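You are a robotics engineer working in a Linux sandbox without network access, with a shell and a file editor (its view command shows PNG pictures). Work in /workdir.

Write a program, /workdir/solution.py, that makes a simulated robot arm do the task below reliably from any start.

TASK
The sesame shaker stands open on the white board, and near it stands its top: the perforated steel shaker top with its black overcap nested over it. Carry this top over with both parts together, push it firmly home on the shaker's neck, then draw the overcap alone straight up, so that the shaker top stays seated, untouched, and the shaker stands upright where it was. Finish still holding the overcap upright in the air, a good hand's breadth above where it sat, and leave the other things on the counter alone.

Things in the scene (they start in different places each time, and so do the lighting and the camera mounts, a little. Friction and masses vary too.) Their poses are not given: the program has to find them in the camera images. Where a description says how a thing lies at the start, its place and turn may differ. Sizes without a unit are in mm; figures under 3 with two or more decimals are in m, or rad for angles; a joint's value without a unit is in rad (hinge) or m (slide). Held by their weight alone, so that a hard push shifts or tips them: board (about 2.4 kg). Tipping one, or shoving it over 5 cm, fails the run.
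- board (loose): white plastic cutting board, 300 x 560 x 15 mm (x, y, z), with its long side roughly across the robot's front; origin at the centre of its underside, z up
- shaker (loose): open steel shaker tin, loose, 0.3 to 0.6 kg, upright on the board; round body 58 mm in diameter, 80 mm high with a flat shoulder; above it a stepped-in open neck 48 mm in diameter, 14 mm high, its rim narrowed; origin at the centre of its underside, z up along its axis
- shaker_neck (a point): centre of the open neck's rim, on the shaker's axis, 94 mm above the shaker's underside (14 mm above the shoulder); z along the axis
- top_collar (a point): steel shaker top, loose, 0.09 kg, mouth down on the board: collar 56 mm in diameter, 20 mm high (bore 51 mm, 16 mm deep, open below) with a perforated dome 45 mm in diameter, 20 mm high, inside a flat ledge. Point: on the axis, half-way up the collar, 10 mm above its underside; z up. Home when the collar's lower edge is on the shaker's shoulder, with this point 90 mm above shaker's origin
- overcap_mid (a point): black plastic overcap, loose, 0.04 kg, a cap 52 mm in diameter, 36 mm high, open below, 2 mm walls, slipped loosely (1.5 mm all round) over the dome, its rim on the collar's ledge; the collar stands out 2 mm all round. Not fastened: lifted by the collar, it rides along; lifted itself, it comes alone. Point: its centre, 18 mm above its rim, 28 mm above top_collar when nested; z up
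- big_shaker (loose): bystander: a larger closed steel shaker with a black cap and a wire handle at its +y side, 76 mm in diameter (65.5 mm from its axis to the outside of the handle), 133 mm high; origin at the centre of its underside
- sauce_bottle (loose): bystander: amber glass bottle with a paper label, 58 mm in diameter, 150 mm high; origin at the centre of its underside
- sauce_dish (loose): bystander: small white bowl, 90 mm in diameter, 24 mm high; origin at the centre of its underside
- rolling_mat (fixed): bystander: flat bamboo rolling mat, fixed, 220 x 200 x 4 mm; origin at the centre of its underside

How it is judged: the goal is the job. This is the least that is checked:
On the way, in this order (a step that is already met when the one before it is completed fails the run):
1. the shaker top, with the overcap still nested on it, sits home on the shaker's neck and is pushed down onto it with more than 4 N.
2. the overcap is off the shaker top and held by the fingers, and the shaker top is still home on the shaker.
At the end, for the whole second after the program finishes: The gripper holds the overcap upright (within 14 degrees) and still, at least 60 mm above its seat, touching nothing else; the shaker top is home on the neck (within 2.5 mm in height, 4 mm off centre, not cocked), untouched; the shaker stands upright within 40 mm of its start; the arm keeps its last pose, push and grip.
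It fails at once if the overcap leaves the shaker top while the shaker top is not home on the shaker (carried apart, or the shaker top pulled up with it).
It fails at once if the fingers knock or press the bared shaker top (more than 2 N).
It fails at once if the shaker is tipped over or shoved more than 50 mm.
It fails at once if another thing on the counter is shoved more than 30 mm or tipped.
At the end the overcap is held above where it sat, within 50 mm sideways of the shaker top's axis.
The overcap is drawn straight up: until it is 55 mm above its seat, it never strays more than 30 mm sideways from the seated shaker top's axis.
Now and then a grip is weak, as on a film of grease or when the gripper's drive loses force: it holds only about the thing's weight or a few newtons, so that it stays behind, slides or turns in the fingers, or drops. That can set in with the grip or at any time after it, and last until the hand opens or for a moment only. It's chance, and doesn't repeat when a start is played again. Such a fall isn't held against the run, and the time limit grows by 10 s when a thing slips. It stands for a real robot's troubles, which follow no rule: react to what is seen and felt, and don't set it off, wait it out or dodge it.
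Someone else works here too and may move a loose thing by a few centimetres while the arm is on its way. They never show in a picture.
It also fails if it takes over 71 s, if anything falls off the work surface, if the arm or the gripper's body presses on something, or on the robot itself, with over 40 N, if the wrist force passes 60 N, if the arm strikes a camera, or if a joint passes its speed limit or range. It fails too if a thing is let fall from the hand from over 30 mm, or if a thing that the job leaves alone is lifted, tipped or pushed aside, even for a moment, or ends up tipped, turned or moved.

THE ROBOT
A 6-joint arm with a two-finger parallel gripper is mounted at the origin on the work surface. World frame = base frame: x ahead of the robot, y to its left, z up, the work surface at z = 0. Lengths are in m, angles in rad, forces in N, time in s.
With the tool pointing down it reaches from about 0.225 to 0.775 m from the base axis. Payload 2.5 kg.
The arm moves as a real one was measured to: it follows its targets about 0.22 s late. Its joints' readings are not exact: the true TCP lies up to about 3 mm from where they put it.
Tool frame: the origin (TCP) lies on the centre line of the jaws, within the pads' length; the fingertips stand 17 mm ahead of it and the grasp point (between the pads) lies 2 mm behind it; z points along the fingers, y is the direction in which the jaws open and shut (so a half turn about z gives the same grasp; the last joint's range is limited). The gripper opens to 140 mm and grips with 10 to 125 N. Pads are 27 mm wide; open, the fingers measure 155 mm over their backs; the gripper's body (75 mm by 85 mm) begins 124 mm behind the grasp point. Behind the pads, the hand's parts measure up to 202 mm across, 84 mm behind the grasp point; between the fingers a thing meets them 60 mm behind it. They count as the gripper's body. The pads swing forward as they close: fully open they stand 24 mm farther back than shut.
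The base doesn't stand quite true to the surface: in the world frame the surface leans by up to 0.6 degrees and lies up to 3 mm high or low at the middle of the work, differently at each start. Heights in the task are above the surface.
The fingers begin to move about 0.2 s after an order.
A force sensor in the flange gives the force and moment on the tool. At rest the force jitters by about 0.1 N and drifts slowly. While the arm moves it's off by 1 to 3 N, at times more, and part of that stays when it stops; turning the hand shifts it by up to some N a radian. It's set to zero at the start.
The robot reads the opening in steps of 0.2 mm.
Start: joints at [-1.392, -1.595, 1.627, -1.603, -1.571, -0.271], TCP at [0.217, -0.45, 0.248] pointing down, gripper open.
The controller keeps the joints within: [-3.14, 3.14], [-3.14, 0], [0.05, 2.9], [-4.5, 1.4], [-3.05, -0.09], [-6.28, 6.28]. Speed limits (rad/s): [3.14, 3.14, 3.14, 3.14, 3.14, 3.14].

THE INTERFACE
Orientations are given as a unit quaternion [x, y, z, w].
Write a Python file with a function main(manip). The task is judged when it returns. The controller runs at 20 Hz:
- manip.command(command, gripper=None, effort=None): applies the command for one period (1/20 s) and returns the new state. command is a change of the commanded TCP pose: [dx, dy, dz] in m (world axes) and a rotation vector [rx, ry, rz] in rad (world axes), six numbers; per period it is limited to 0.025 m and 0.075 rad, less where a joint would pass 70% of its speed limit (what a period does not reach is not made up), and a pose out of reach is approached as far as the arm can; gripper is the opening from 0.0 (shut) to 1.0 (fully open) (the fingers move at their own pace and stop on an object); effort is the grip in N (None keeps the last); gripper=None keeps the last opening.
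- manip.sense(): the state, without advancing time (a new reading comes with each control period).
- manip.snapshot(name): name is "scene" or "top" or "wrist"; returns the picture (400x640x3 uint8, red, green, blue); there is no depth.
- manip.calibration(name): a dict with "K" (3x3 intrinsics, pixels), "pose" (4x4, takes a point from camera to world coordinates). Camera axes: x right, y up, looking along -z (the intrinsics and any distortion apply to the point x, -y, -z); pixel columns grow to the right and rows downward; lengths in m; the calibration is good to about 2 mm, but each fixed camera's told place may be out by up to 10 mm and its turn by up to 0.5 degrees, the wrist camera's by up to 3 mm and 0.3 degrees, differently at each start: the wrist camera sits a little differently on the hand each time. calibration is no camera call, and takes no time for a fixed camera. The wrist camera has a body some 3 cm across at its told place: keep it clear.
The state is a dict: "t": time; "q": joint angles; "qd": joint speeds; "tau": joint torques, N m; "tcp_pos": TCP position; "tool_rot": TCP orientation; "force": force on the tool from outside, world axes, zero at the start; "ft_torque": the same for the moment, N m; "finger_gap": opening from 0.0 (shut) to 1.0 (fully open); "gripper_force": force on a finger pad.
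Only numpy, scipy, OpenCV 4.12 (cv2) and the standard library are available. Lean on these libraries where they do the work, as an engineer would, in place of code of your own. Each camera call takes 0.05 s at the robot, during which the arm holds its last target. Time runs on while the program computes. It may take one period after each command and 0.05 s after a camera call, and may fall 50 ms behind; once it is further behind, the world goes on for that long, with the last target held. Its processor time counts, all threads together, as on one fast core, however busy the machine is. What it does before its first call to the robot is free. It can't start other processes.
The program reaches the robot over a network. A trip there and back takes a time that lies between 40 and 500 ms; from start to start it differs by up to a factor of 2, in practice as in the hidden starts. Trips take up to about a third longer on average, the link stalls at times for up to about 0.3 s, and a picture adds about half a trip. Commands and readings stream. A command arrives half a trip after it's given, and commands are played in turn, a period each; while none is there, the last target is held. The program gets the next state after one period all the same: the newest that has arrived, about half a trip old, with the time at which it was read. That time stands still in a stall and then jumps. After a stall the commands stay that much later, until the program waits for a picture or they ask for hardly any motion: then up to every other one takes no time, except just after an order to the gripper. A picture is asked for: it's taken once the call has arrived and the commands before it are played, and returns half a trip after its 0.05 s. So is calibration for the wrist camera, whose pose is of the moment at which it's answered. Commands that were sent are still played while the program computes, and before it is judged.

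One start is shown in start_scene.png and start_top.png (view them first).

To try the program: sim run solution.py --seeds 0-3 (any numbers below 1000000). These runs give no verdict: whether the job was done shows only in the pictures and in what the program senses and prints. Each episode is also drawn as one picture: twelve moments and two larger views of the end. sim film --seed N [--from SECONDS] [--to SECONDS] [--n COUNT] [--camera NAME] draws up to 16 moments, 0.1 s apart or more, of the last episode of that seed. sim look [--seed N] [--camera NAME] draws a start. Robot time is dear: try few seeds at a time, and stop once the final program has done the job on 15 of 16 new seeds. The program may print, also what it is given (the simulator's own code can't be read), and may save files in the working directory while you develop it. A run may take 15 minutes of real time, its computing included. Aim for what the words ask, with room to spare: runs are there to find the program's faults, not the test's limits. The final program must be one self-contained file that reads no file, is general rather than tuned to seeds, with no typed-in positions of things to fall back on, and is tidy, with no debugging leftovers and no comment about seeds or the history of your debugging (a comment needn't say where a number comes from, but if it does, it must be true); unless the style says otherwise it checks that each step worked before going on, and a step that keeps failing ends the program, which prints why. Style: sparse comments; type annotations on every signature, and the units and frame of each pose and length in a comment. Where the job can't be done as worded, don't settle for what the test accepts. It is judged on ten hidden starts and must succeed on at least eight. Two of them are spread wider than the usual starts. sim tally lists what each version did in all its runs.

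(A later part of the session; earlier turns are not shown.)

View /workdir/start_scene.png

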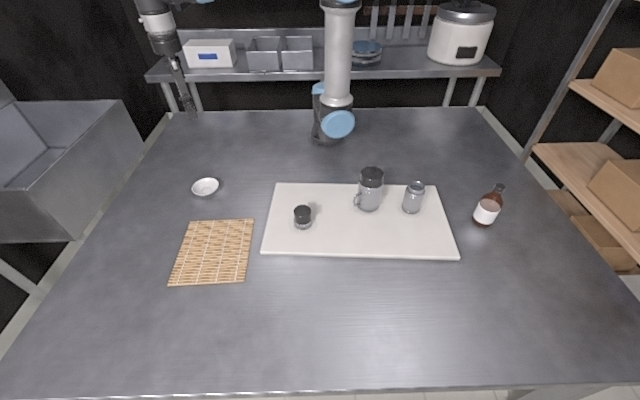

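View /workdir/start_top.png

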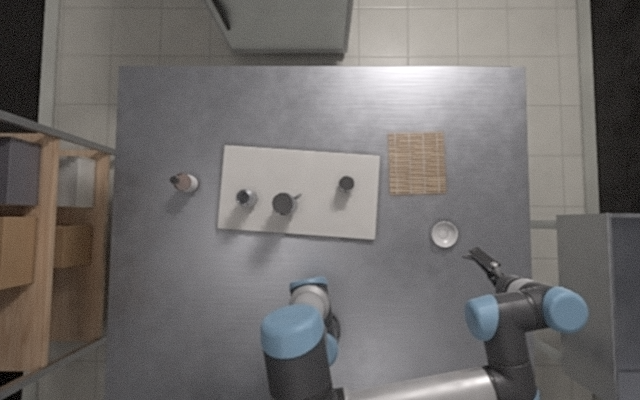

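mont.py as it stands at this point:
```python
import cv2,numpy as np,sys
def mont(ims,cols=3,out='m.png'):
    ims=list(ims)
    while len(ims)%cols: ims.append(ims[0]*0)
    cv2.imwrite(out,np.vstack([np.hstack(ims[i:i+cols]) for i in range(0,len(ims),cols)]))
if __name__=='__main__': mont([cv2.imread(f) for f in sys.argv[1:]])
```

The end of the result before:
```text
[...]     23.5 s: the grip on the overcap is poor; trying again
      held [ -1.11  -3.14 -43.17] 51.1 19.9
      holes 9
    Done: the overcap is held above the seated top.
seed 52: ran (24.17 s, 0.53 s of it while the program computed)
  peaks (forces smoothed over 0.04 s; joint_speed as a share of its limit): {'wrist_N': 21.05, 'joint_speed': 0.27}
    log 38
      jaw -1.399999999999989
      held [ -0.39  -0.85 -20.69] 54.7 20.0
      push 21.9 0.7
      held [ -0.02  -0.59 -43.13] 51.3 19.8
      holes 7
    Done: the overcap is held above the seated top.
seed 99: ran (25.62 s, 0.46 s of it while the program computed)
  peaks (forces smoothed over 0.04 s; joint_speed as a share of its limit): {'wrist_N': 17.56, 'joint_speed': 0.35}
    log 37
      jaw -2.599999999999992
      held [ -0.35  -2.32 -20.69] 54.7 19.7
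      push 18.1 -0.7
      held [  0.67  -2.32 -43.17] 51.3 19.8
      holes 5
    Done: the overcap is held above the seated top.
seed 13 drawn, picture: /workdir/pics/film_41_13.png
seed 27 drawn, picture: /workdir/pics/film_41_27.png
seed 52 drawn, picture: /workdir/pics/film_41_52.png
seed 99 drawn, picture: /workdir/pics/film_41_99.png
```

```bash
cd /workdir; cp solution.py sol_dbg.py; grep -v "#DBG" sol_dbg.py > solution.py; awk 'length>118' solution.py; python3 -m pyflakes solution.py 2>&1 | head; sed -n '1,75p;235,700p' solution.py
```

```text
"""Seat the shaker top on the open shaker, then draw its overcap off.

Lengths are in m, angles in rad, forces in N, times in s. Positions are in the world frame unless
noted. A thing's "foot" is the centre of its underside. The tool always points down; its "yaw" is
the heading of its x axis, the side that carries the wrist camera. The "hand frame" is the world
frame moved to the TCP and turned by the yaw.
"""
from __future__ import annotations

from typing import Any, Callable, NamedTuple, Optional

import cv2
import numpy as np
from scipy.optimize import least_squares
from scipy.spatial.transform import Rotation

Array = np.ndarray
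Step = Callable[[], Optional["Step"]]
Finder = Callable[["View", Array, float], Optional[Array]]


class Ring(NamedTuple):
    """A level circular edge of a thing as it shows in a picture, darker inside than outside."""
    radius: float  # m
    height: float  # m above the thing's foot


# Things, m.
BOARD_SIZE = np.array([0.300, 0.560])
BOARD_HEIGHT = 0.015
SHOULDER_HEIGHT = 0.080
NECK_HEIGHT = 0.014
DOME_HEIGHT = 0.038  # of the perforations, above the top's foot
SHAKER_RADIUS = 0.029
BIG_SHAKER_RADIUS = 0.055  # with an allowance for its handle
CAP_EDGE = Ring(0.0256, 0.0545)
SHOULDER = Ring(0.0283, 0.079)
MOUTH = Ring(0.0218, 0.093)
BIG_CAP = Ring(0.0372, 0.131)
SMALL_THING = Ring(0.027, 0.070)  # either the top or the shaker, from afar

# Parts of a ring, rad from the side that faces the camera.
WHOLE = np.radians(np.arange(0, 360, 4))
FAR_SIDE = np.radians(np.arange(100, 261, 3))

# Finger gaps, m.
FULL_GAP = 0.140
OPEN_GAP = 0.084
RELEASE_GAP = 0.070
COLLAR_GAP = 0.0533  # wider than the overcap, so that losing the collar can't leave it pinched
CAP_GAP = 0.049  # wider than the dome

# The inner edge of the fingertip farther from the camera, as it shows at OPEN_GAP; hand frame, m.
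OPEN_FINGERTIP = np.array([0.0, 0.0425, -0.010])

# Half sizes along the hand frame's x and y, m.
HAND_OUTLINE = np.array([0.022, 0.095])
PADS_OUTLINE = np.array([0.028, 0.050])  # all that is lower than the big shaker while seating

# Heights of the TCP, m.
COLLAR_GRIP = 0.0205  # above the top's foot
CAP_GRIP = 0.043  # above the top's foot
HOVER = 0.085  # above the top's foot
TRAVEL = 0.172  # above the board: a carried top clears the big shaker and the bottle
DRAW = 0.110  # above the grip on the overcap

MAX_SLIP = 0.0015  # m, apparent shift of the overcap in the hand
NUDGES = (0.0, 0.0, 0.002, -0.002)  # m along the hand frame's x, for each try at the neck
REACH = (0.27, 0.73)  # m from the base axis, with room to spare
GRIP_FORCE = 20.0  # N
PUSH_FORCE = 10.0  # N
TOUCH_FORCE = 5.0  # N
CRASH_FORCE = 30.0  # N
PERIOD = 0.05  # s
MAX_SETBACKS = 7
    return found


def find_shaker(view: View, near: Array, radius: float) -> Optional[Array]:
    guess, _ = search(view, [SHOULDER, MOUTH], near, radius)
    # The neck's concentric edges can pull the search a few mm off, so start from around it too.
    starts = [guess] + [guess + turn(angle)[:, 0] * 0.005 for angle in np.radians(np.arange(0, 360, 60))]
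    fits = [fit([Arc(view, SHOULDER, WHOLE), Arc(view, MOUTH, WHOLE)], start, True) for start in starts]
    foot, seen = max(fits, key=lambda result: result[1].sum())
    return foot if seen[0] > 0.65 and seen[1] > 0.25 and abs(foot[2] - near[2]) < 0.015 else None


def find_capped_top(view: View, near: Array, radius: float) -> Optional[Array]:
    guess, _ = search(view, [CAP_EDGE], near, radius)
    foot, seen = fit([Arc(view, CAP_EDGE, WHOLE)], guess, True)
    return foot if seen[0] > 0.65 and abs(foot[2] - near[2]) < 0.014 else None


def cap_shift(view: View, foot: Array) -> Array:
    """How far the overcap appears from where a top at foot would wear it, m; inf if it's unseen.

    The view is oblique, so a change of height shows too, at about half its size.
    """
    guess, _ = search(view, [CAP_EDGE], foot, 0.015)
    fits = [fit([Arc(view, CAP_EDGE, FAR_SIDE)], start, False) for start in (foot, guess)]
    found, seen = max(fits, key=lambda result: result[1][0])
    return found - foot if seen[0] > 0.45 else np.full(3, np.inf)


def shows_perforations(view: View, foot: Array) -> bool:
    """Whether the bared dome of a top at foot is in the picture."""
    shade = view.sample(grid(foot + DOME_HEIGHT * UP, 0.016, 0.0005))
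    dents = cv2.morphologyEx(shade, cv2.MORPH_BLACKHAT, cv2.getStructuringElement(cv2.MORPH_ELLIPSE, (9, 9)))
    _, _, stats, _ = cv2.connectedComponentsWithStats((dents > 22).astype(np.uint8))
    sizes = stats[1:, [cv2.CC_STAT_WIDTH, cv2.CC_STAT_HEIGHT]]
    holes = np.all((sizes >= 2) & (sizes <= 8), axis=1)
    return bool(holes.sum() >= 3)


# ---------------------------------------------------------------- moving

class Arm:
    def __init__(self, manip: Any) -> None:
        self.manip = manip
        self.state = manip.sense()
        self.target = self.position.copy()  # commanded TCP position
        self.yaw = float(np.arctan2(self.pose[1, 0], self.pose[0, 0]))  # commanded
        camera = manip.calibration("wrist")
        self.K = np.asarray(camera["K"])
        self.camera = np.linalg.inv(self.pose) @ camera["pose"]  # camera to tool frame, m
        self.camera_place = self.camera[:3, 3] * [1, -1, -1]  # hand frame, m
        self.watch: Optional[Callable[[], None]] = None  # called on every reading

    @property
    def position(self) -> Array:
        return np.asarray(self.state["tcp_pos"])

    @property
    def pose(self) -> Array:
        """Tool to world frame, m."""
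        pose = np.eye(4)
        pose[:3, :3] = Rotation.from_quat(self.state["tool_rot"]).as_matrix()
        pose[:3, 3] = self.position
        return pose

    @property
    def gap(self) -> float:
        """Between the pads, m."""
        return self.state["finger_gap"] * FULL_GAP

    @property
    def upward_force(self) -> float:
        return self.state["force"][2]

    def step(self, shift: Array = np.zeros(3), spin: float = 0.0, gap: Optional[float] = None) -> None:
        grip = {} if gap is None else {"gripper": gap / FULL_GAP, "effort": GRIP_FORCE}
        self.state = self.manip.command(np.r_[shift, 0.0, 0.0, spin], **grip)
        self.target = self.target + shift
        self.yaw += spin
        if self.watch:
            self.watch()

    def wait(self, seconds: float, until: Callable[[], bool] = lambda: False) -> bool:
        for _ in range(round(seconds / PERIOD)):
            if until():
                return True
            self.step()
        return until()

    def move(self, goal: Array, yaw: Optional[float] = None, speed: float = 0.4) -> None:
        """A straight, smooth move; speed is the peak, m/s."""
        shift, spin = goal - self.target, 0.0 if yaw is None else yaw - self.yaw
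        distance = np.linalg.norm(shift)
        seconds = np.pi / 2 * max(distance / speed, np.sqrt(distance), abs(spin) / 1.4,
                                  (distance / 0.35 + abs(spin)) / 2.0)
        for share in np.diff(-0.5 * np.cos(np.linspace(0, np.pi, int(seconds / PERIOD) + 2))):
            self.step(shift * share, spin * share)
            if shift[2] < 0 and self.upward_force > CRASH_FORCE:
                self.move(at_height(self.target, self.position[2] + 0.02))
                raise Setback("the hand came down on something")

    def settle(self) -> None:
        """Wait for the arm, and make up what the controller cut from a move near the end of its reach."""
        def arrived() -> bool:
            return bool(np.linalg.norm(self.target - self.position) < 0.0005)

        if not self.wait(2.5, arrived) and self.upward_force < TOUCH_FORCE:
            goal, self.target = self.target, self.position.copy()
            self.move(goal, speed=0.05)
            self.wait(2.5, arrived)

    def feel_down(self, z: float, lead: float, force: float) -> bool:
        """Sink towards height z until the upward force reads force; True if it does.

        The target never leads the reading by more than lead, m, which bounds the overshoot
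        however late the readings come.
        """
        for _ in range(round(10 / PERIOD)):
            if self.upward_force > force:
                return True
            if self.position[2] < z:
                break
            wanted = max(z - lead / 2, self.position[2] - lead, self.target[2] - lead / 5)
            self.step(min(wanted - self.target[2], 0.0) * UP)
        return False

    def look(self) -> View:
        """A wrist picture taken at rest."""
        for pause in (0.55, 0.2, 0.2, 0.2):
            self.wait(pause)
            image = self.manip.snapshot("wrist")
            self.state = self.manip.sense()
            if np.abs(self.state["qd"]).max() < 0.012:
                break
        if self.watch:
            self.watch()
        return View(image, self.K, self.pose @ self.camera)

    def camera_over(self, point: Array, yaw: float) -> Array:
        """Where the TCP must be for the wrist camera to stand straight above the point."""
        return point - turn(yaw) @ at_height(self.camera_place, 0.0)

    def jaw_centre(self, views: list[View]) -> float:
        """Where pictures taken at this yaw, with the fingers open, show the jaws' centre: hand frame y, m."""
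        x, y = np.meshgrid(np.linspace(-0.007, 0.007, 15), np.arange(-0.0055, 0.0055, 0.0001), indexing="ij")
        points = OPEN_FINGERTIP + np.dstack([x, y, np.zeros_like(x)])
        rays = (points - self.camera_place) @ turn(self.yaw).T
        shade = sum(view.sample(view.eye + rays) for view in views)
        fall = -np.gradient(cv2.GaussianBlur(shade, (13, 1), 3).mean(axis=0))
        return float(y[0, fall.argmax()]) if fall.max() > 3 else 0.0

    def open(self, gap: float) -> None:
        self.watch = None
        self.step(gap=gap)
        if not self.wait(3.0, lambda: self.gap > gap - 0.004):
            raise Setback("the fingers don't open")

    def close(self, gap: float) -> None:
        """Close slowly, so that the loose overcap isn't jolted off centre."""
        for order in np.linspace(gap + 0.012, gap, 10):
            self.step(gap=order)
        self.wait(2.0, lambda: self.gap < gap + 0.005)

    def grips(self, gap: float) -> bool:
        """Whether fingers ordered to gap, m, have stopped on something a little wider, in full force."""
        return gap + 0.0005 < self.gap < gap + 0.005 and self.state["gripper_force"] > 0.75 * GRIP_FORCE

    def is_empty(self, gap: float) -> bool:
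        return self.gap < gap + 0.0005 and self.state["gripper_force"] < 0.2 * GRIP_FORCE


# ---------------------------------------------------------------- the job

class Job:
    """Each step returns the next one, or raises a Setback."""

    def __init__(self, manip: Any) -> None:
        self.arm = Arm(manip)
        camera = manip.calibration("top")
        overhead = View(manip.snapshot("top"), np.asarray(camera["K"]), np.asarray(camera["pose"]))
        self.board = find_board(overhead)
        self.big, self.top, self.shaker = find_round_things(overhead, self.board)  # feet
        self.floor = BOARD_HEIGHT  # height of the board's face
        self.held = np.zeros(3)  # where the foot of a gripped top shows, hand frame, m
        self.rest_force = 0.0  # N, the upward force read without contact
        self.catches = 0  # times the collar caught on the neck

    @property
    def home(self) -> Array:
        """The foot of the seated top."""
        return self.shaker + SHOULDER_HEIGHT * UP

    def room(self, foot: Array, yaw: float, outline: Array) -> float:
        """Clearance around a hand lowered on foot, m. What lies well off the board counts as taken."""
        axes = turn(yaw)
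        corners = np.array([[1, 1, 0], [1, -1, 0], [-1, 1, 0], [-1, -1, 0]]) * np.r_[outline, 0]
        gaps = [self.board.inset(foot + corners @ axes.T).min() + 0.05]
        for centre, radius in ((self.big, BIG_SHAKER_RADIUS), (self.shaker, SHAKER_RADIUS)):
            if centre is self.big or apart(centre, foot) > 0.04:
                beyond = np.abs((centre - foot) @ axes)[:2] - outline
                gaps.append(np.linalg.norm(np.maximum(beyond, 0)) - radius)
        return min(gaps)

    def best_yaw(self, foot: Array, outline: Array) -> float:
        arm = self.arm

        def merit(yaw: float) -> float:
            in_reach = REACH[0] < apart(arm.camera_over(foot, yaw), np.zeros(3)) < REACH[1] and abs(yaw) < 3.6
            return in_reach + min(self.room(foot, yaw, outline), 0.05) - 0.008 * abs(yaw - arm.yaw)

        return float(max(arm.yaw + np.radians(np.arange(-180, 180, 6)), key=merit))

    def rise(self) -> None:
        if self.arm.target[2] < self.floor + TRAVEL - 0.01:
            self.arm.move(at_height(self.arm.target, self.floor + TRAVEL), speed=0.2)

    def look_down_on(self, point: Array, yaw: float) -> View:
        arm = self.arm
        self.rise()
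        arm.move(at_height(arm.camera_over(point, yaw), self.floor + TRAVEL), yaw)
        view = arm.look()
        if np.linalg.norm(arm.target - arm.position) > 0.002:  # the goal was out of reach
            arm.target = arm.position.copy()
        big, score = search(view, [BIG_CAP], at_height(self.big, self.floor), 0.07)
        if score > 0.5:
            self.big = big
        return view

    def spot(self, find: Finder, near: Array, yaw: float) -> tuple[Optional[Array], View]:
        """Look for a foot from above near, then from ahead of it and from behind it."""
        for ahead in (0.0, 0.08, -0.10):
            view = self.look_down_on(near + turn(yaw)[:, 0] * ahead, yaw)
            for radius in (0.065, 0.16):
                foot = find(view, near, radius)
                if foot is not None:
                    return foot, view
        return None, view

    def locate(self, find: Finder, near: Array, outline: Array, missing: Setback) -> tuple[Array, View]:
        """Find a foot from straight above, with the hand already turned to be lowered on it."""
        for _ in range(3):
            yaw = self.best_yaw(near, outline)
            near, view = self.spot(find, near, yaw)
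            if near is None:
                raise missing
            enough = min(0.02, self.room(near, self.best_yaw(near, outline), outline) - 0.005)
            if apart(near, view.eye) < 0.03 and self.room(near, yaw, outline) > enough:
                break
        return near, view

    def find_top(self, view: View, near: Array, radius: float) -> Optional[Array]:
        """The capped top on the board or the counter or, failing that, on the shaker."""
        foot = find_capped_top(view, at_height(near, self.floor - BOARD_HEIGHT / 3), radius)
        if foot is not None and apart(foot, self.shaker) > 0.04:  # else it's the shaker's mouth
            return foot
        return find_capped_top(view, self.home + NECK_HEIGHT / 2 * UP, 0.02)

    def slip(self, view: View) -> float:
        """How far the overcap appears to have moved in the hand since it was gripped, m."""
        arm = self.arm
        return float(np.linalg.norm(cap_shift(view, arm.position + turn(arm.yaw) @ self.held)))

    def note_grip(self, view: View, foot: Array) -> bool:
        """Record how the thing lies in the hand; False if it isn't near foot."""
        shift = cap_shift(view, foot)
        if np.linalg.norm(shift) > 0.007:
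            return False
        self.held = (foot + shift - self.arm.position) @ turn(self.arm.yaw)
        return True

    def grip_pose(self, foot: Array, height: float) -> Array:
        """TCP position, height above foot, that centres the jaws on it."""
        return foot + turn(self.arm.yaw) @ [0.0, -self.held[1], height]

    def identify(self) -> Step:
        """Tell the shaker from the top."""
        self.arm.step(gap=OPEN_GAP)
        view = self.look_down_on(self.shaker, self.best_yaw(self.shaker, PADS_OUTLINE))
        shaker = find_shaker(view, self.shaker, 0.06)
        if shaker is None:
            top = find_capped_top(view, self.shaker, 0.06)
            if top is not None:
                self.top, self.shaker = top, self.top
            shaker, _ = self.locate(find_shaker, self.shaker, PADS_OUTLINE,
                                    Setback("the open shaker is not in sight", self.swap_guesses))
        self.shaker, self.floor = shaker, shaker[2]
        return self.approach_top

    def swap_guesses(self) -> Step:
        self.top, self.shaker = self.shaker, self.top
        return self.identify

    def approach_top(self) -> Step:
        arm = self.arm
        arm.open(OPEN_GAP)
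        self.top, above = self.locate(self.find_top, self.top, HAND_OUTLINE,
                                      Setback("the top is not in sight, upright and with its overcap on"))
        arm.move(at_height(self.grip_pose(self.top, HOVER), arm.target[2]))
        arm.move(self.grip_pose(self.top, HOVER))
        beside = arm.look()
        if np.linalg.norm(cap_shift(beside, self.top)) > 0.004:
            raise Setback("the top is no longer where it was seen", self.approach_top)
        self.top, _ = fit([Arc(above, CAP_EDGE, WHOLE), Arc(beside, CAP_EDGE, FAR_SIDE)], self.top, True)
        self.held[1] = arm.jaw_centre([above, beside])
        return self.grip_collar

    def grip_collar(self) -> Step:
        arm = self.arm
        arm.move(self.grip_pose(self.top, COLLAR_GRIP), speed=0.12)
        arm.settle()
        self.rest_force = arm.upward_force
        arm.close(COLLAR_GAP)
        if not self.note_grip(arm.look(), self.top) or arm.is_empty(COLLAR_GAP):
            raise Setback("the fingers missed the collar", self.approach_top)
        if not arm.grips(COLLAR_GAP):
            raise Setback("the grip on the collar is poor", self.regrip_collar)
        arm.watch = self.watch_top
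        seated = apart(self.top, self.home) < 0.01 and abs(self.top[2] - self.home[2]) < 0.004
        return self.push_home if seated else self.carry

    def regrip_collar(self) -> Step:
        self.arm.open(RELEASE_GAP)
        return self.grip_collar

    def watch_top(self) -> None:
        if self.arm.is_empty(COLLAR_GAP):
            self.top = at_height(self.arm.position, self.floor)
            raise Setback("the top slipped out of the fingers", self.approach_top)

    def carry(self) -> Step:
        """Bring the top over and lower it onto the neck, to just short of home."""
        arm = self.arm
        self.shaker, view = self.locate(find_shaker, self.shaker, PADS_OUTLINE,
                                        Setback("the open shaker is no longer in sight"))
        shifted = self.slip(view) > MAX_SLIP
        self.rest_force = arm.upward_force
        nudge = np.array([NUDGES[self.catches % len(NUDGES)], 0.0, 0.0])
        seat = self.home + turn(arm.yaw) @ (nudge - self.held)  # of the TCP
        arm.move(at_height(seat, arm.target[2]))
        if shifted and self.slip(arm.look()) > MAX_SLIP:  # a second look has another background
            raise Setback("the top has shifted in the fingers", self.set_down)
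        arm.move(seat + (NECK_HEIGHT + 0.007) * UP, speed=0.15)
        arm.settle()
        if arm.feel_down(seat[2] + 0.005, 0.0025, self.rest_force + TOUCH_FORCE):
            self.catches += 1
            raise Setback("the collar caught on the neck", self.carry)
        self.rest_force = arm.upward_force
        return self.push_home

    def set_down(self) -> Step:
        """Put the top back where it was picked up."""
        arm = self.arm
        arm.move(at_height(self.top, arm.target[2]), self.best_yaw(self.top, HAND_OUTLINE))
        arm.move(self.top + (COLLAR_GRIP + 0.016) * UP, speed=0.2)
        arm.settle()
        arm.feel_down(self.top[2] + COLLAR_GRIP + 0.001, 0.0025, arm.upward_force + TOUCH_FORCE)
        return self.approach_top

    def push_home(self) -> Step:
        arm = self.arm
        seat_z = self.home[2] - self.held[2]
        arm.feel_down(seat_z - 0.0035, 0.0013, self.rest_force + PUSH_FORCE)
        view = arm.look()
        # If the collar slid, the force may come from the fingertips on the shoulder.
        firm = self.slip(view) < 0.0011
        push = arm.upward_force - self.rest_force
        if firm and push > 0.8 * PUSH_FORCE and arm.position[2] < seat_z + 0.005:
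            print(f"{arm.state['t']:.1f} s: the top is pushed home with {push:.0f} N")
            return self.grip_overcap
        if np.linalg.norm(cap_shift(view, self.home)) < 0.003:
            self.top = self.home
            raise Setback("the push did not take", self.regrip_collar)
        if firm:
            raise Setback("the top did not go home", self.carry)
        self.top = self.home
        raise Setback("the top slid in the fingers and is not home", self.approach_top)

    def grip_overcap(self) -> Step:
        arm = self.arm
        arm.open(RELEASE_GAP)
        if np.linalg.norm(cap_shift(arm.look(), self.home)) > 0.007:
            raise Setback("the overcap is not on the seated top")
        arm.move(self.grip_pose(self.home, CAP_GRIP), speed=0.12)
        arm.settle()
        arm.close(CAP_GAP)
        if not (self.note_grip(arm.look(), self.home) and arm.grips(CAP_GAP)):
            raise Setback("the grip on the overcap is poor", self.grip_overcap)
        arm.watch = self.watch_overcap
        return self.draw_overcap

    def watch_overcap(self) -> None:
        if self.arm.is_empty(CAP_GAP):
            raise Setback("the overcap slipped out of the fingers", self.grip_overcap)

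    def draw_overcap(self) -> None:
        arm = self.arm
        arm.move(arm.target + DRAW * UP, speed=0.1)
        view = arm.look()
        if self.slip(view) > MAX_SLIP or not arm.grips(CAP_GAP):
            raise Setback("the overcap is not held firmly", self.put_overcap_back)
        if not shows_perforations(view, self.home):
            raise Setback("the overcap is off, but the top can't be made out on the shaker")

    def put_overcap_back(self) -> Step:
        arm = self.arm
        grip_z = self.home[2] + CAP_GRIP
        arm.move(at_height(arm.target, grip_z + 0.025), speed=0.12)
        arm.settle()
        arm.feel_down(grip_z + 0.003, 0.0025, arm.upward_force + TOUCH_FORCE / 2)
        return self.grip_overcap

    def run(self) -> None:
        step: Optional[Step] = self.identify
        setbacks = 0
        while step:
            try:
                step = step()
            except Setback as setback:
                setbacks += 1
                if setback.remedy is None or setbacks > MAX_SETBACKS:
                    raise
                print(f"{self.arm.state['t']:.1f} s: {setback}; trying again")
                step = setback.remedy


def main(manip: Any) -> None:
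    cv2.setNumThreads(1)
    try:
        Job(manip).run()
    except Setback as setback:
        print(f"Stopped: {setback}.")
    else:
        print("Done: the overcap is held above the seated top.")
```

```bash
cd /workdir; python3 - <<'E'
s=open('solution.py').read()
s=s.replace("TRAVEL = 0.172  # above the board: a carried top clears the big shaker and the bottle","TRAVEL = 0.178  # above the board: a carried top clears the big shaker and the bottle")
s=s.replace("""        grip = {} if gap""",'''        """One period: shift the TCP, m, world frame; spin the yaw, rad; order a finger gap, m."""
        grip = {} if gap''')
s=s.replace('"""A straight, smooth move; speed is the peak, m/s."""','"""A straight, smooth move of the TCP to goal, m, world frame; speed is the peak, m/s."""')
s=s.replace("# commanded TCP position","# commanded TCP position, world frame, m").replace("self.pose[0, 0]))  # commanded","self.pose[0, 0]))  # commanded, rad")
s=s.replace("self.board)  # feet","self.board)  # feet, world frame, m").replace("# height of the board's face","# height of the board's face, world frame, m")
s=s.replace('"""The foot of the seated top."""','"""The foot of the seated top, world frame, m."""').replace("  # of the TCP\n","  # of the TCP, world frame, m\n")
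s=s.replace('''    guess, _ = search(view, [SHOULDER, MOUTH], near, radius)
''','''    """The open shaker's foot, if it's within radius, m, of near."""
    guess, _ = search(view, [SHOULDER, MOUTH], near, radius)
''')
s=s.replace('''    guess, _ = search(view, [CAP_EDGE], near, radius)
''','''    """The foot of the top with its overcap on, if it's within radius, m, of near."""
    guess, _ = search(view, [CAP_EDGE], near, radius)
''')
s=s.replace('''        def merit(yaw''','''        def merit(yaw''').replace('''    def best_yaw(self, foot: Array, outline: Array) -> float:
''','''    def best_yaw(self, foot: Array, outline: Array) -> float:
        """A yaw, rad, that leaves room around foot without turning the hand needlessly."""
''')
open('solution.py','w').write(s)
E
sim run solution.py --seeds 1000-1007 | tee f1.txt
```

```text
seed 1000: ran (24.61 s, 0.55 s of it while the program computed)
  peaks (forces smoothed over 0.04 s; joint_speed as a share of its limit): {'wrist_N': 15.35, 'joint_speed': 0.3}
  printed:
    17.7 s: the top is pushed home with 16 N
    Done: the overcap is held above the seated top.
seed 1001: ran (25.13 s, 0.42 s of it while the program computed)
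  peaks (forces smoothed over 0.04 s; joint_speed as a share of its limit): {'wrist_N': 18.79, 'joint_speed': 0.36}
  printed:
    18.4 s: the top is pushed home with 19 N
    Done: the overcap is held above the seated top.
seed 1002: ran (26.17 s, 0.88 s of it while the program computed)
  peaks (forces smoothed over 0.04 s; joint_speed as a share of its limit): {'wrist_N': 12.04, 'joint_speed': 0.33}
  printed:
    19.4 s: the top is pushed home with 13 N
    Done: the overcap is held above the seated top.
seed 1003: ran (24.85 s, 0.58 s of it while the program computed)
  peaks (forces smoothed over 0.04 s; joint_speed as a share of its limit): {'wrist_N': 24.97, 'joint_speed': 0.34}
  printed:
    18.0 s: the top is pushed home with 25 N
    Done: the overcap is held above the seated top.
seed 1004: ran (25.39 s, 0.41 s of it while the program computed)
  peaks (forces smoothed over 0.04 s; joint_speed as a share of its limit): {'wrist_N': 12.75, 'joint_speed': 0.26}
  printed:
    18.5 s: the top is pushed home with 14 N
    Done: the overcap is held above the seated top.
seed 1005: ran (24.81 s, 0.28 s of it while the program computed)
  peaks (forces smoothed over 0.04 s; joint_speed as a share of its limit): {'wrist_N': 18.8, 'joint_speed': 0.37}
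  printed:
    17.9 s: the top is pushed home with 20 N
    Done: the overcap is held above the seated top.
seed 1006: ran (26.74 s, 0.54 s of it while the program computed)
  peaks (forces smoothed over 0.04 s; joint_speed as a share of its limit): {'wrist_N': 20.07, 'joint_speed': 0.47}
  printed:
    19.7 s: the top is pushed home with 21 N
    Done: the overcap is held above the seated top.
seed 1007: ran (25.66 s, 0.64 s of it while the program computed)
  peaks (forces smoothed over 0.04 s; joint_speed as a share of its limit): {'wrist_N': 14.43, 'joint_speed': 0.28}
  printed:
    18.6 s: the top is pushed home with 15 N
    Done: the overcap is held above the seated top.
seed 1000 drawn, picture: /workdir/pics/film_49_1000.png
seed 1001 drawn, picture: /workdir/pics/film_49_1001.png
seed 1002 drawn, picture: /workdir/pics/film_49_1002.png
seed 1003 drawn, picture: /workdir/pics/film_49_1003.png
seed 1004 drawn, picture: /workdir/pics/film_49_1004.png
seed 1005 drawn, picture: /workdir/pics/film_49_1005.png
seed 1006 drawn, picture: /workdir/pics/film_49_1006.png
seed 1007 drawn, picture: /workdir/pics/film_49_1007.png
8 run
```

```bash
cd /workdir; sim run solution.py --seeds 1008-1015 | tee f2.txt
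python3 - <<'E'
import cv2,glob,numpy as np
from mont import mont
for k,rng in enumerate((range(1000,1008),range(1008,1016))):
    ims=[]
    for s in rng:
        im=cv2.imread(glob.glob(f'pics/film_*_{s}.png')[0])
        up=lambda x:cv2.resize(x,(400,300),interpolation=cv2.INTER_CUBIC)
        a=up(im[45:195,60:260]);b=up(im[495:645,960:1160]);w=im[775:1075,150:390]
        ims.append(cv2.putText(np.hstack([a,b,w]),str(s),(5,20),0,.7,(0,255,255),2))
    mont(ims,2,f'end{k}.png')
E
```

View /workdir/end0.png

View /workdir/end1.png

```text
seed 1008: ran (26.13 s, 0.42 s of it while the program computed)
  peaks (forces smoothed over 0.04 s; joint_speed as a share of its limit): {'wrist_N': 16.55, 'joint_speed': 0.36}
  printed:
    19.1 s: the top is pushed home with 17 N
    Done: the overcap is held above the seated top.
seed 1009: ran (37.58 s, 0.41 s of it while the program computed)
  peaks (forces smoothed over 0.04 s; joint_speed as a share of its limit): {'wrist_N': 16.74, 'joint_speed': 0.31}
  printed:
    18.1 s: the top is pushed home with 17 N
    21.3 s: the grip on the overcap is poor; trying again
    26.2 s: the overcap is not held firmly; trying again
    Done: the overcap is held above the seated top.
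seed 1010: ran (25.54 s, 0.47 s of it while the program computed)
  peaks (forces smoothed over 0.04 s; joint_speed as a share of its limit): {'wrist_N': 18.92, 'joint_speed': 0.31}
  printed:
    18.6 s: the top is pushed home with 19 N
    Done: the overcap is held above the seated top.
seed 1011: ran (27.53 s, 0.44 s of it while the program computed)
  peaks (forces smoothed over 0.04 s; joint_speed as a share of its limit): {'wrist_N': 14.99, 'joint_speed': 0.44}
  printed:
    17.9 s: the top is pushed home with 16 N
    21.4 s: the grip on the overcap is poor; trying again
    Done: the overcap is held above the seated top.
seed 1012: ran (26.21 s, 0.39 s of it while the program computed)
  peaks (forces smoothed over 0.04 s; joint_speed as a share of its limit): {'wrist_N': 15.24, 'joint_speed': 0.36}
  printed:
    19.3 s: the top is pushed home with 16 N
    Done: the overcap is held above the seated top.
seed 1013: ran (24.02 s, 0.48 s of it while the program computed)
  peaks (forces smoothed over 0.04 s; joint_speed as a share of its limit): {'wrist_N': 18.29, 'joint_speed': 0.28}
  printed:
    17.2 s: the top is pushed home with 20 N
    Done: the overcap is held above the seated top.
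seed 1014: ran (24.22 s, 0.46 s of it while the program computed)
  peaks (forces smoothed over 0.04 s; joint_speed as a share of its limit): {'wrist_N': 13.38, 'joint_speed': 0.33}
  printed:
    17.5 s: the top is pushed home with 14 N
    Done: the overcap is held above the seated top.
seed 1015: ran (24.42 s, 0.44 s of it while the program computed)
  peaks (forces smoothed over 0.04 s; joint_speed as a share of its limit): {'wrist_N': 19.07, 'joint_speed': 0.5}
  printed:
    17.6 s: the top is pushed home with 20 N
    Done: the overcap is held above the seated top.
seed 1008 drawn, picture: /workdir/pics/film_57_1008.png
seed 1009 drawn, picture: /workdir/pics/film_57_1009.png
seed 1010 drawn, picture: /workdir/pics/film_57_1010.png
seed 1011 drawn, picture: /workdir/pics/film_57_1011.png
seed 1012 drawn, picture: /workdir/pics/film_57_1012.png
seed 1013 drawn, picture: /workdir/pics/film_57_1013.png
seed 1014 drawn, picture: /workdir/pics/film_57_1014.png
seed 1015 drawn, picture: /workdir/pics/film_57_1015.png
8 run
```

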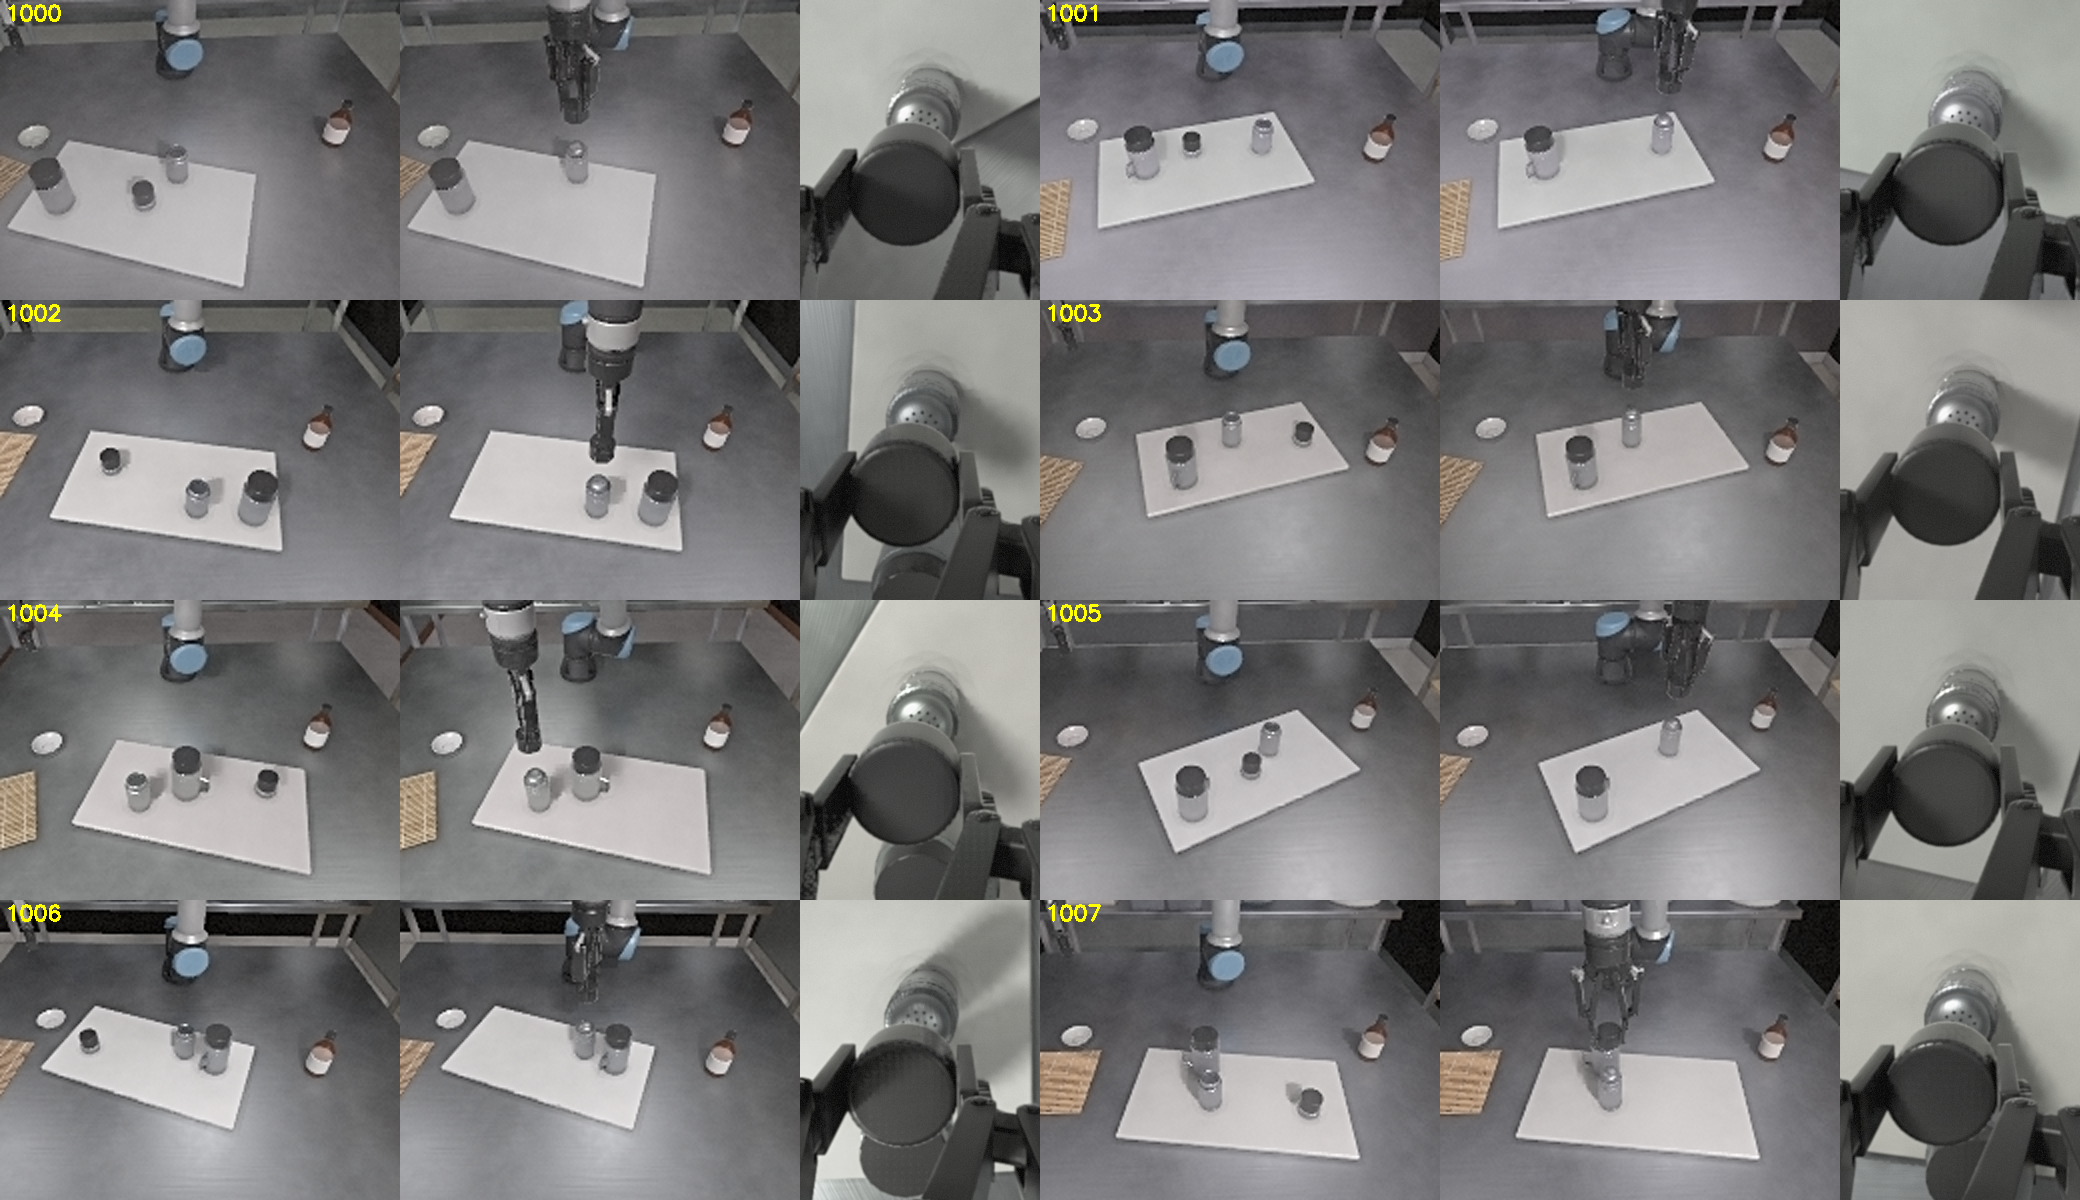

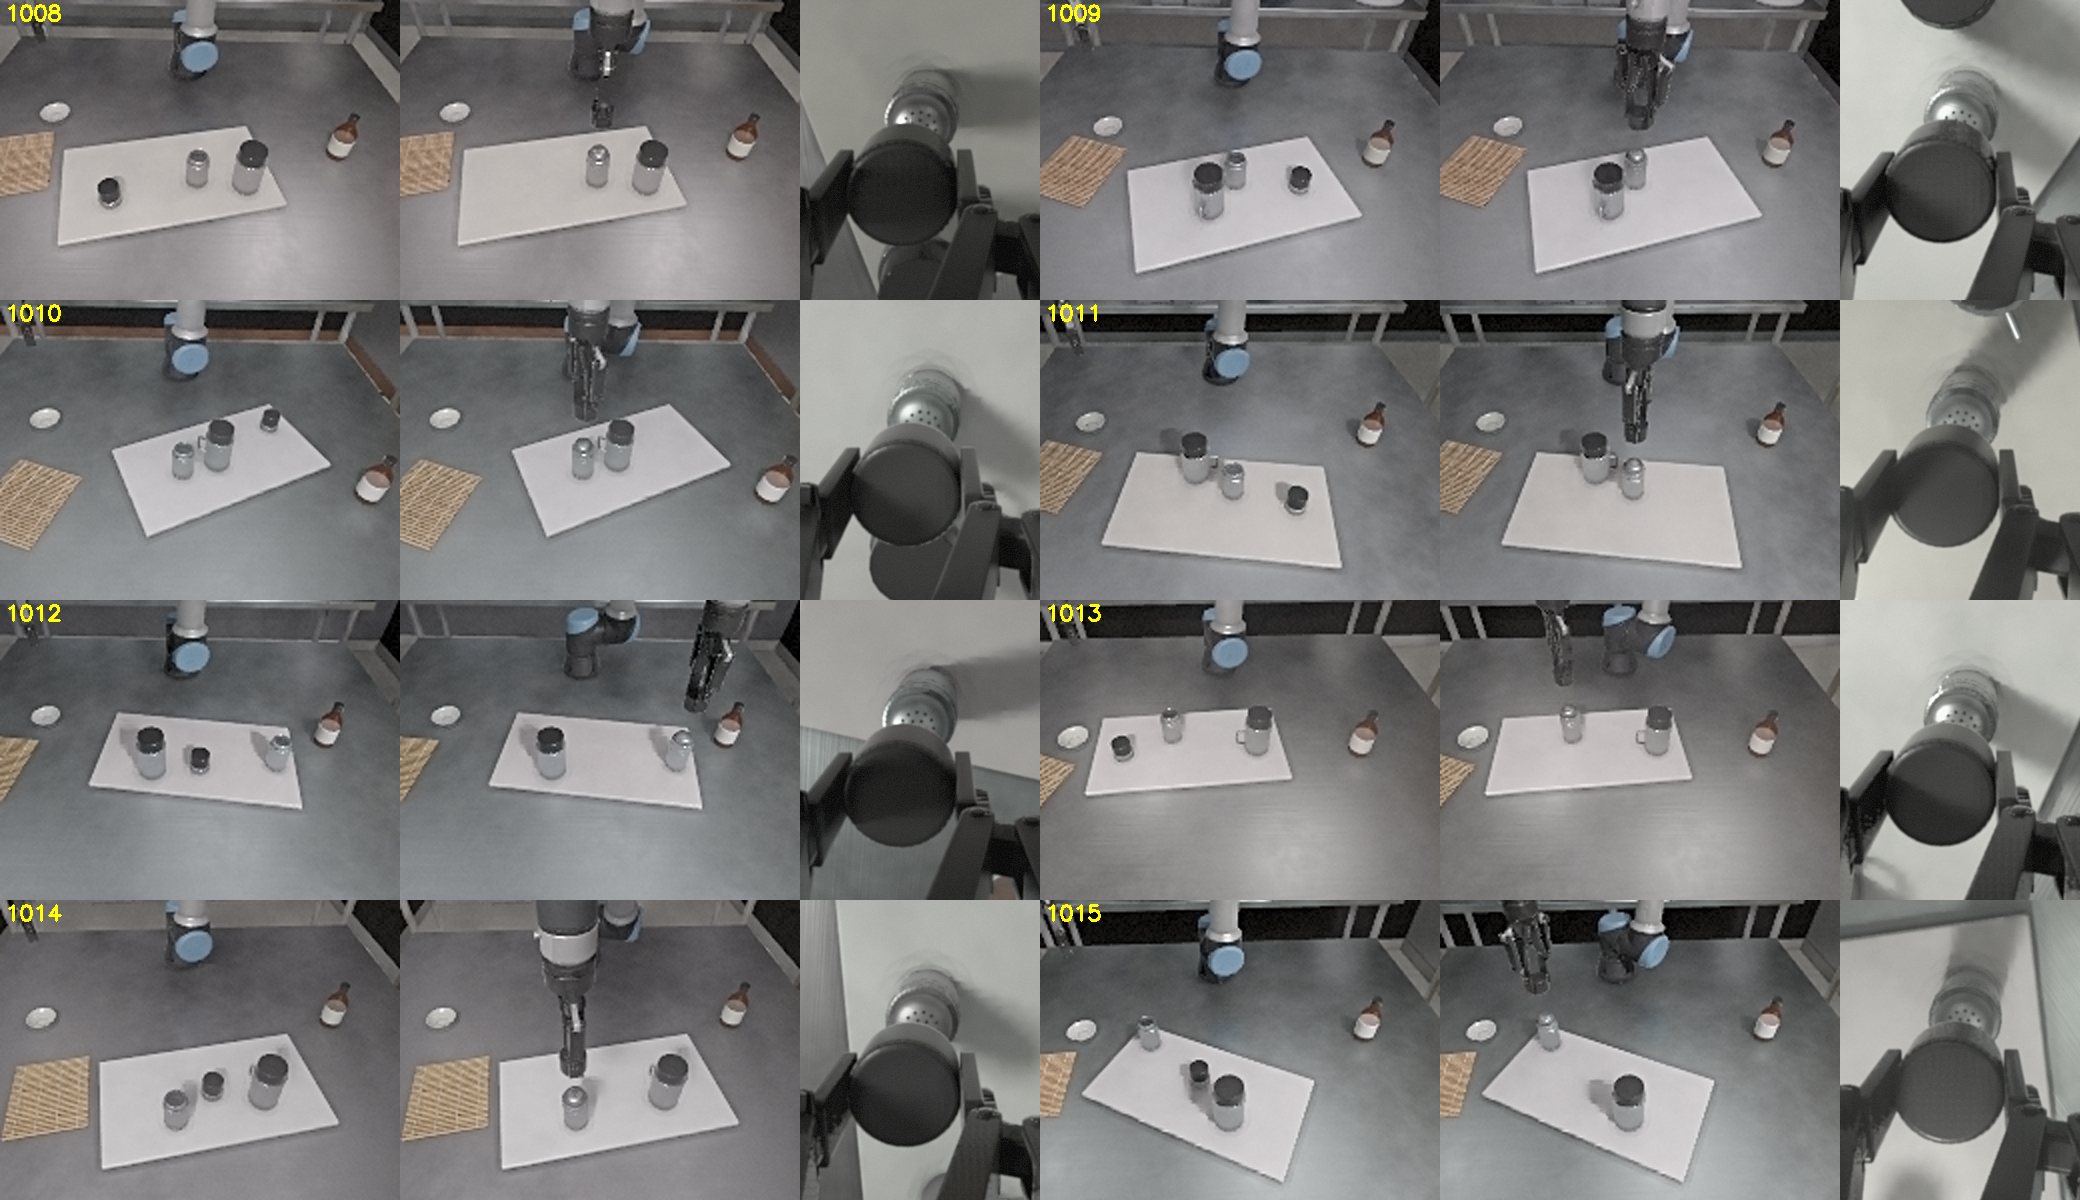

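```bash
cd /workdir; sim tally | tail -30; grep -niE "seed|dbg|debug|open\(['\"]|pickle" solution.py; python3 - <<'E'
import ast
t=ast.parse(open('solution.py').read())
print([f.name for f in ast.walk(t) if isinstance(f,ast.FunctionDef) and (f.returns is None or any(a.annotation is None and a.arg!='self' for a in f.args.args))])
E
wc -l solution.py
```

```text
version 1, probe.py: 1 runs, on seeds 1; peak wrist force 0 N, highest fall 0 mm, largest shift of a thing to be left alone 0 mm
version 2, probe.py: 1 runs, on seeds 1; peak wrist force 65 N, highest fall 1 mm, largest shift of a thing to be left alone 4 mm
version 3, dev.py: 4 runs, on seeds 1-3; peak wrist force 11 N, highest fall 1 mm, largest shift of a thing to be left alone 0 mm
version 4, dev.py: 4 runs, on seeds 4-7; peak wrist force 22 N, highest fall 1 mm, largest shift of a thing to be left alone 0 mm
version 5, dev.py: 8 runs, on seeds 10-17; peak wrist force 21 N, highest fall 1 mm, largest shift of a thing to be left alone 1 mm
version 6, devi.py: 4 runs, on seeds 20-23; peak wrist force 24 N, highest fall 130 mm, largest shift of a thing to be left alone 0 mm
version 7, devi.py: 5 runs, on seeds 24-28; peak wrist force 26 N, highest fall 50 mm, largest shift of a thing to be left alone 1 mm
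version 8, devi.py: 5 runs, on seeds 41,56,64,74,98; peak wrist force 14 N, highest fall 1 mm, largest shift of a thing to be left alone 0 mm
version 9, devi.py: 5 runs, on seeds 41,56,67,74,98; peak wrist force 21 N, highest fall 1 mm, largest shift of a thing to be left alone 0 mm
version 10, dev.py: 4 runs, on seeds 13,27,52,99; peak wrist force 21 N, highest fall 1 mm, largest shift of a thing to be left alone 1 mm
version 11, solution.py as it stands: 16 runs, on seeds 1000-1015; peak wrist force 25 N, highest fall 1 mm, largest shift of a thing to be left alone 0 mm
[]
671 solution.py
```

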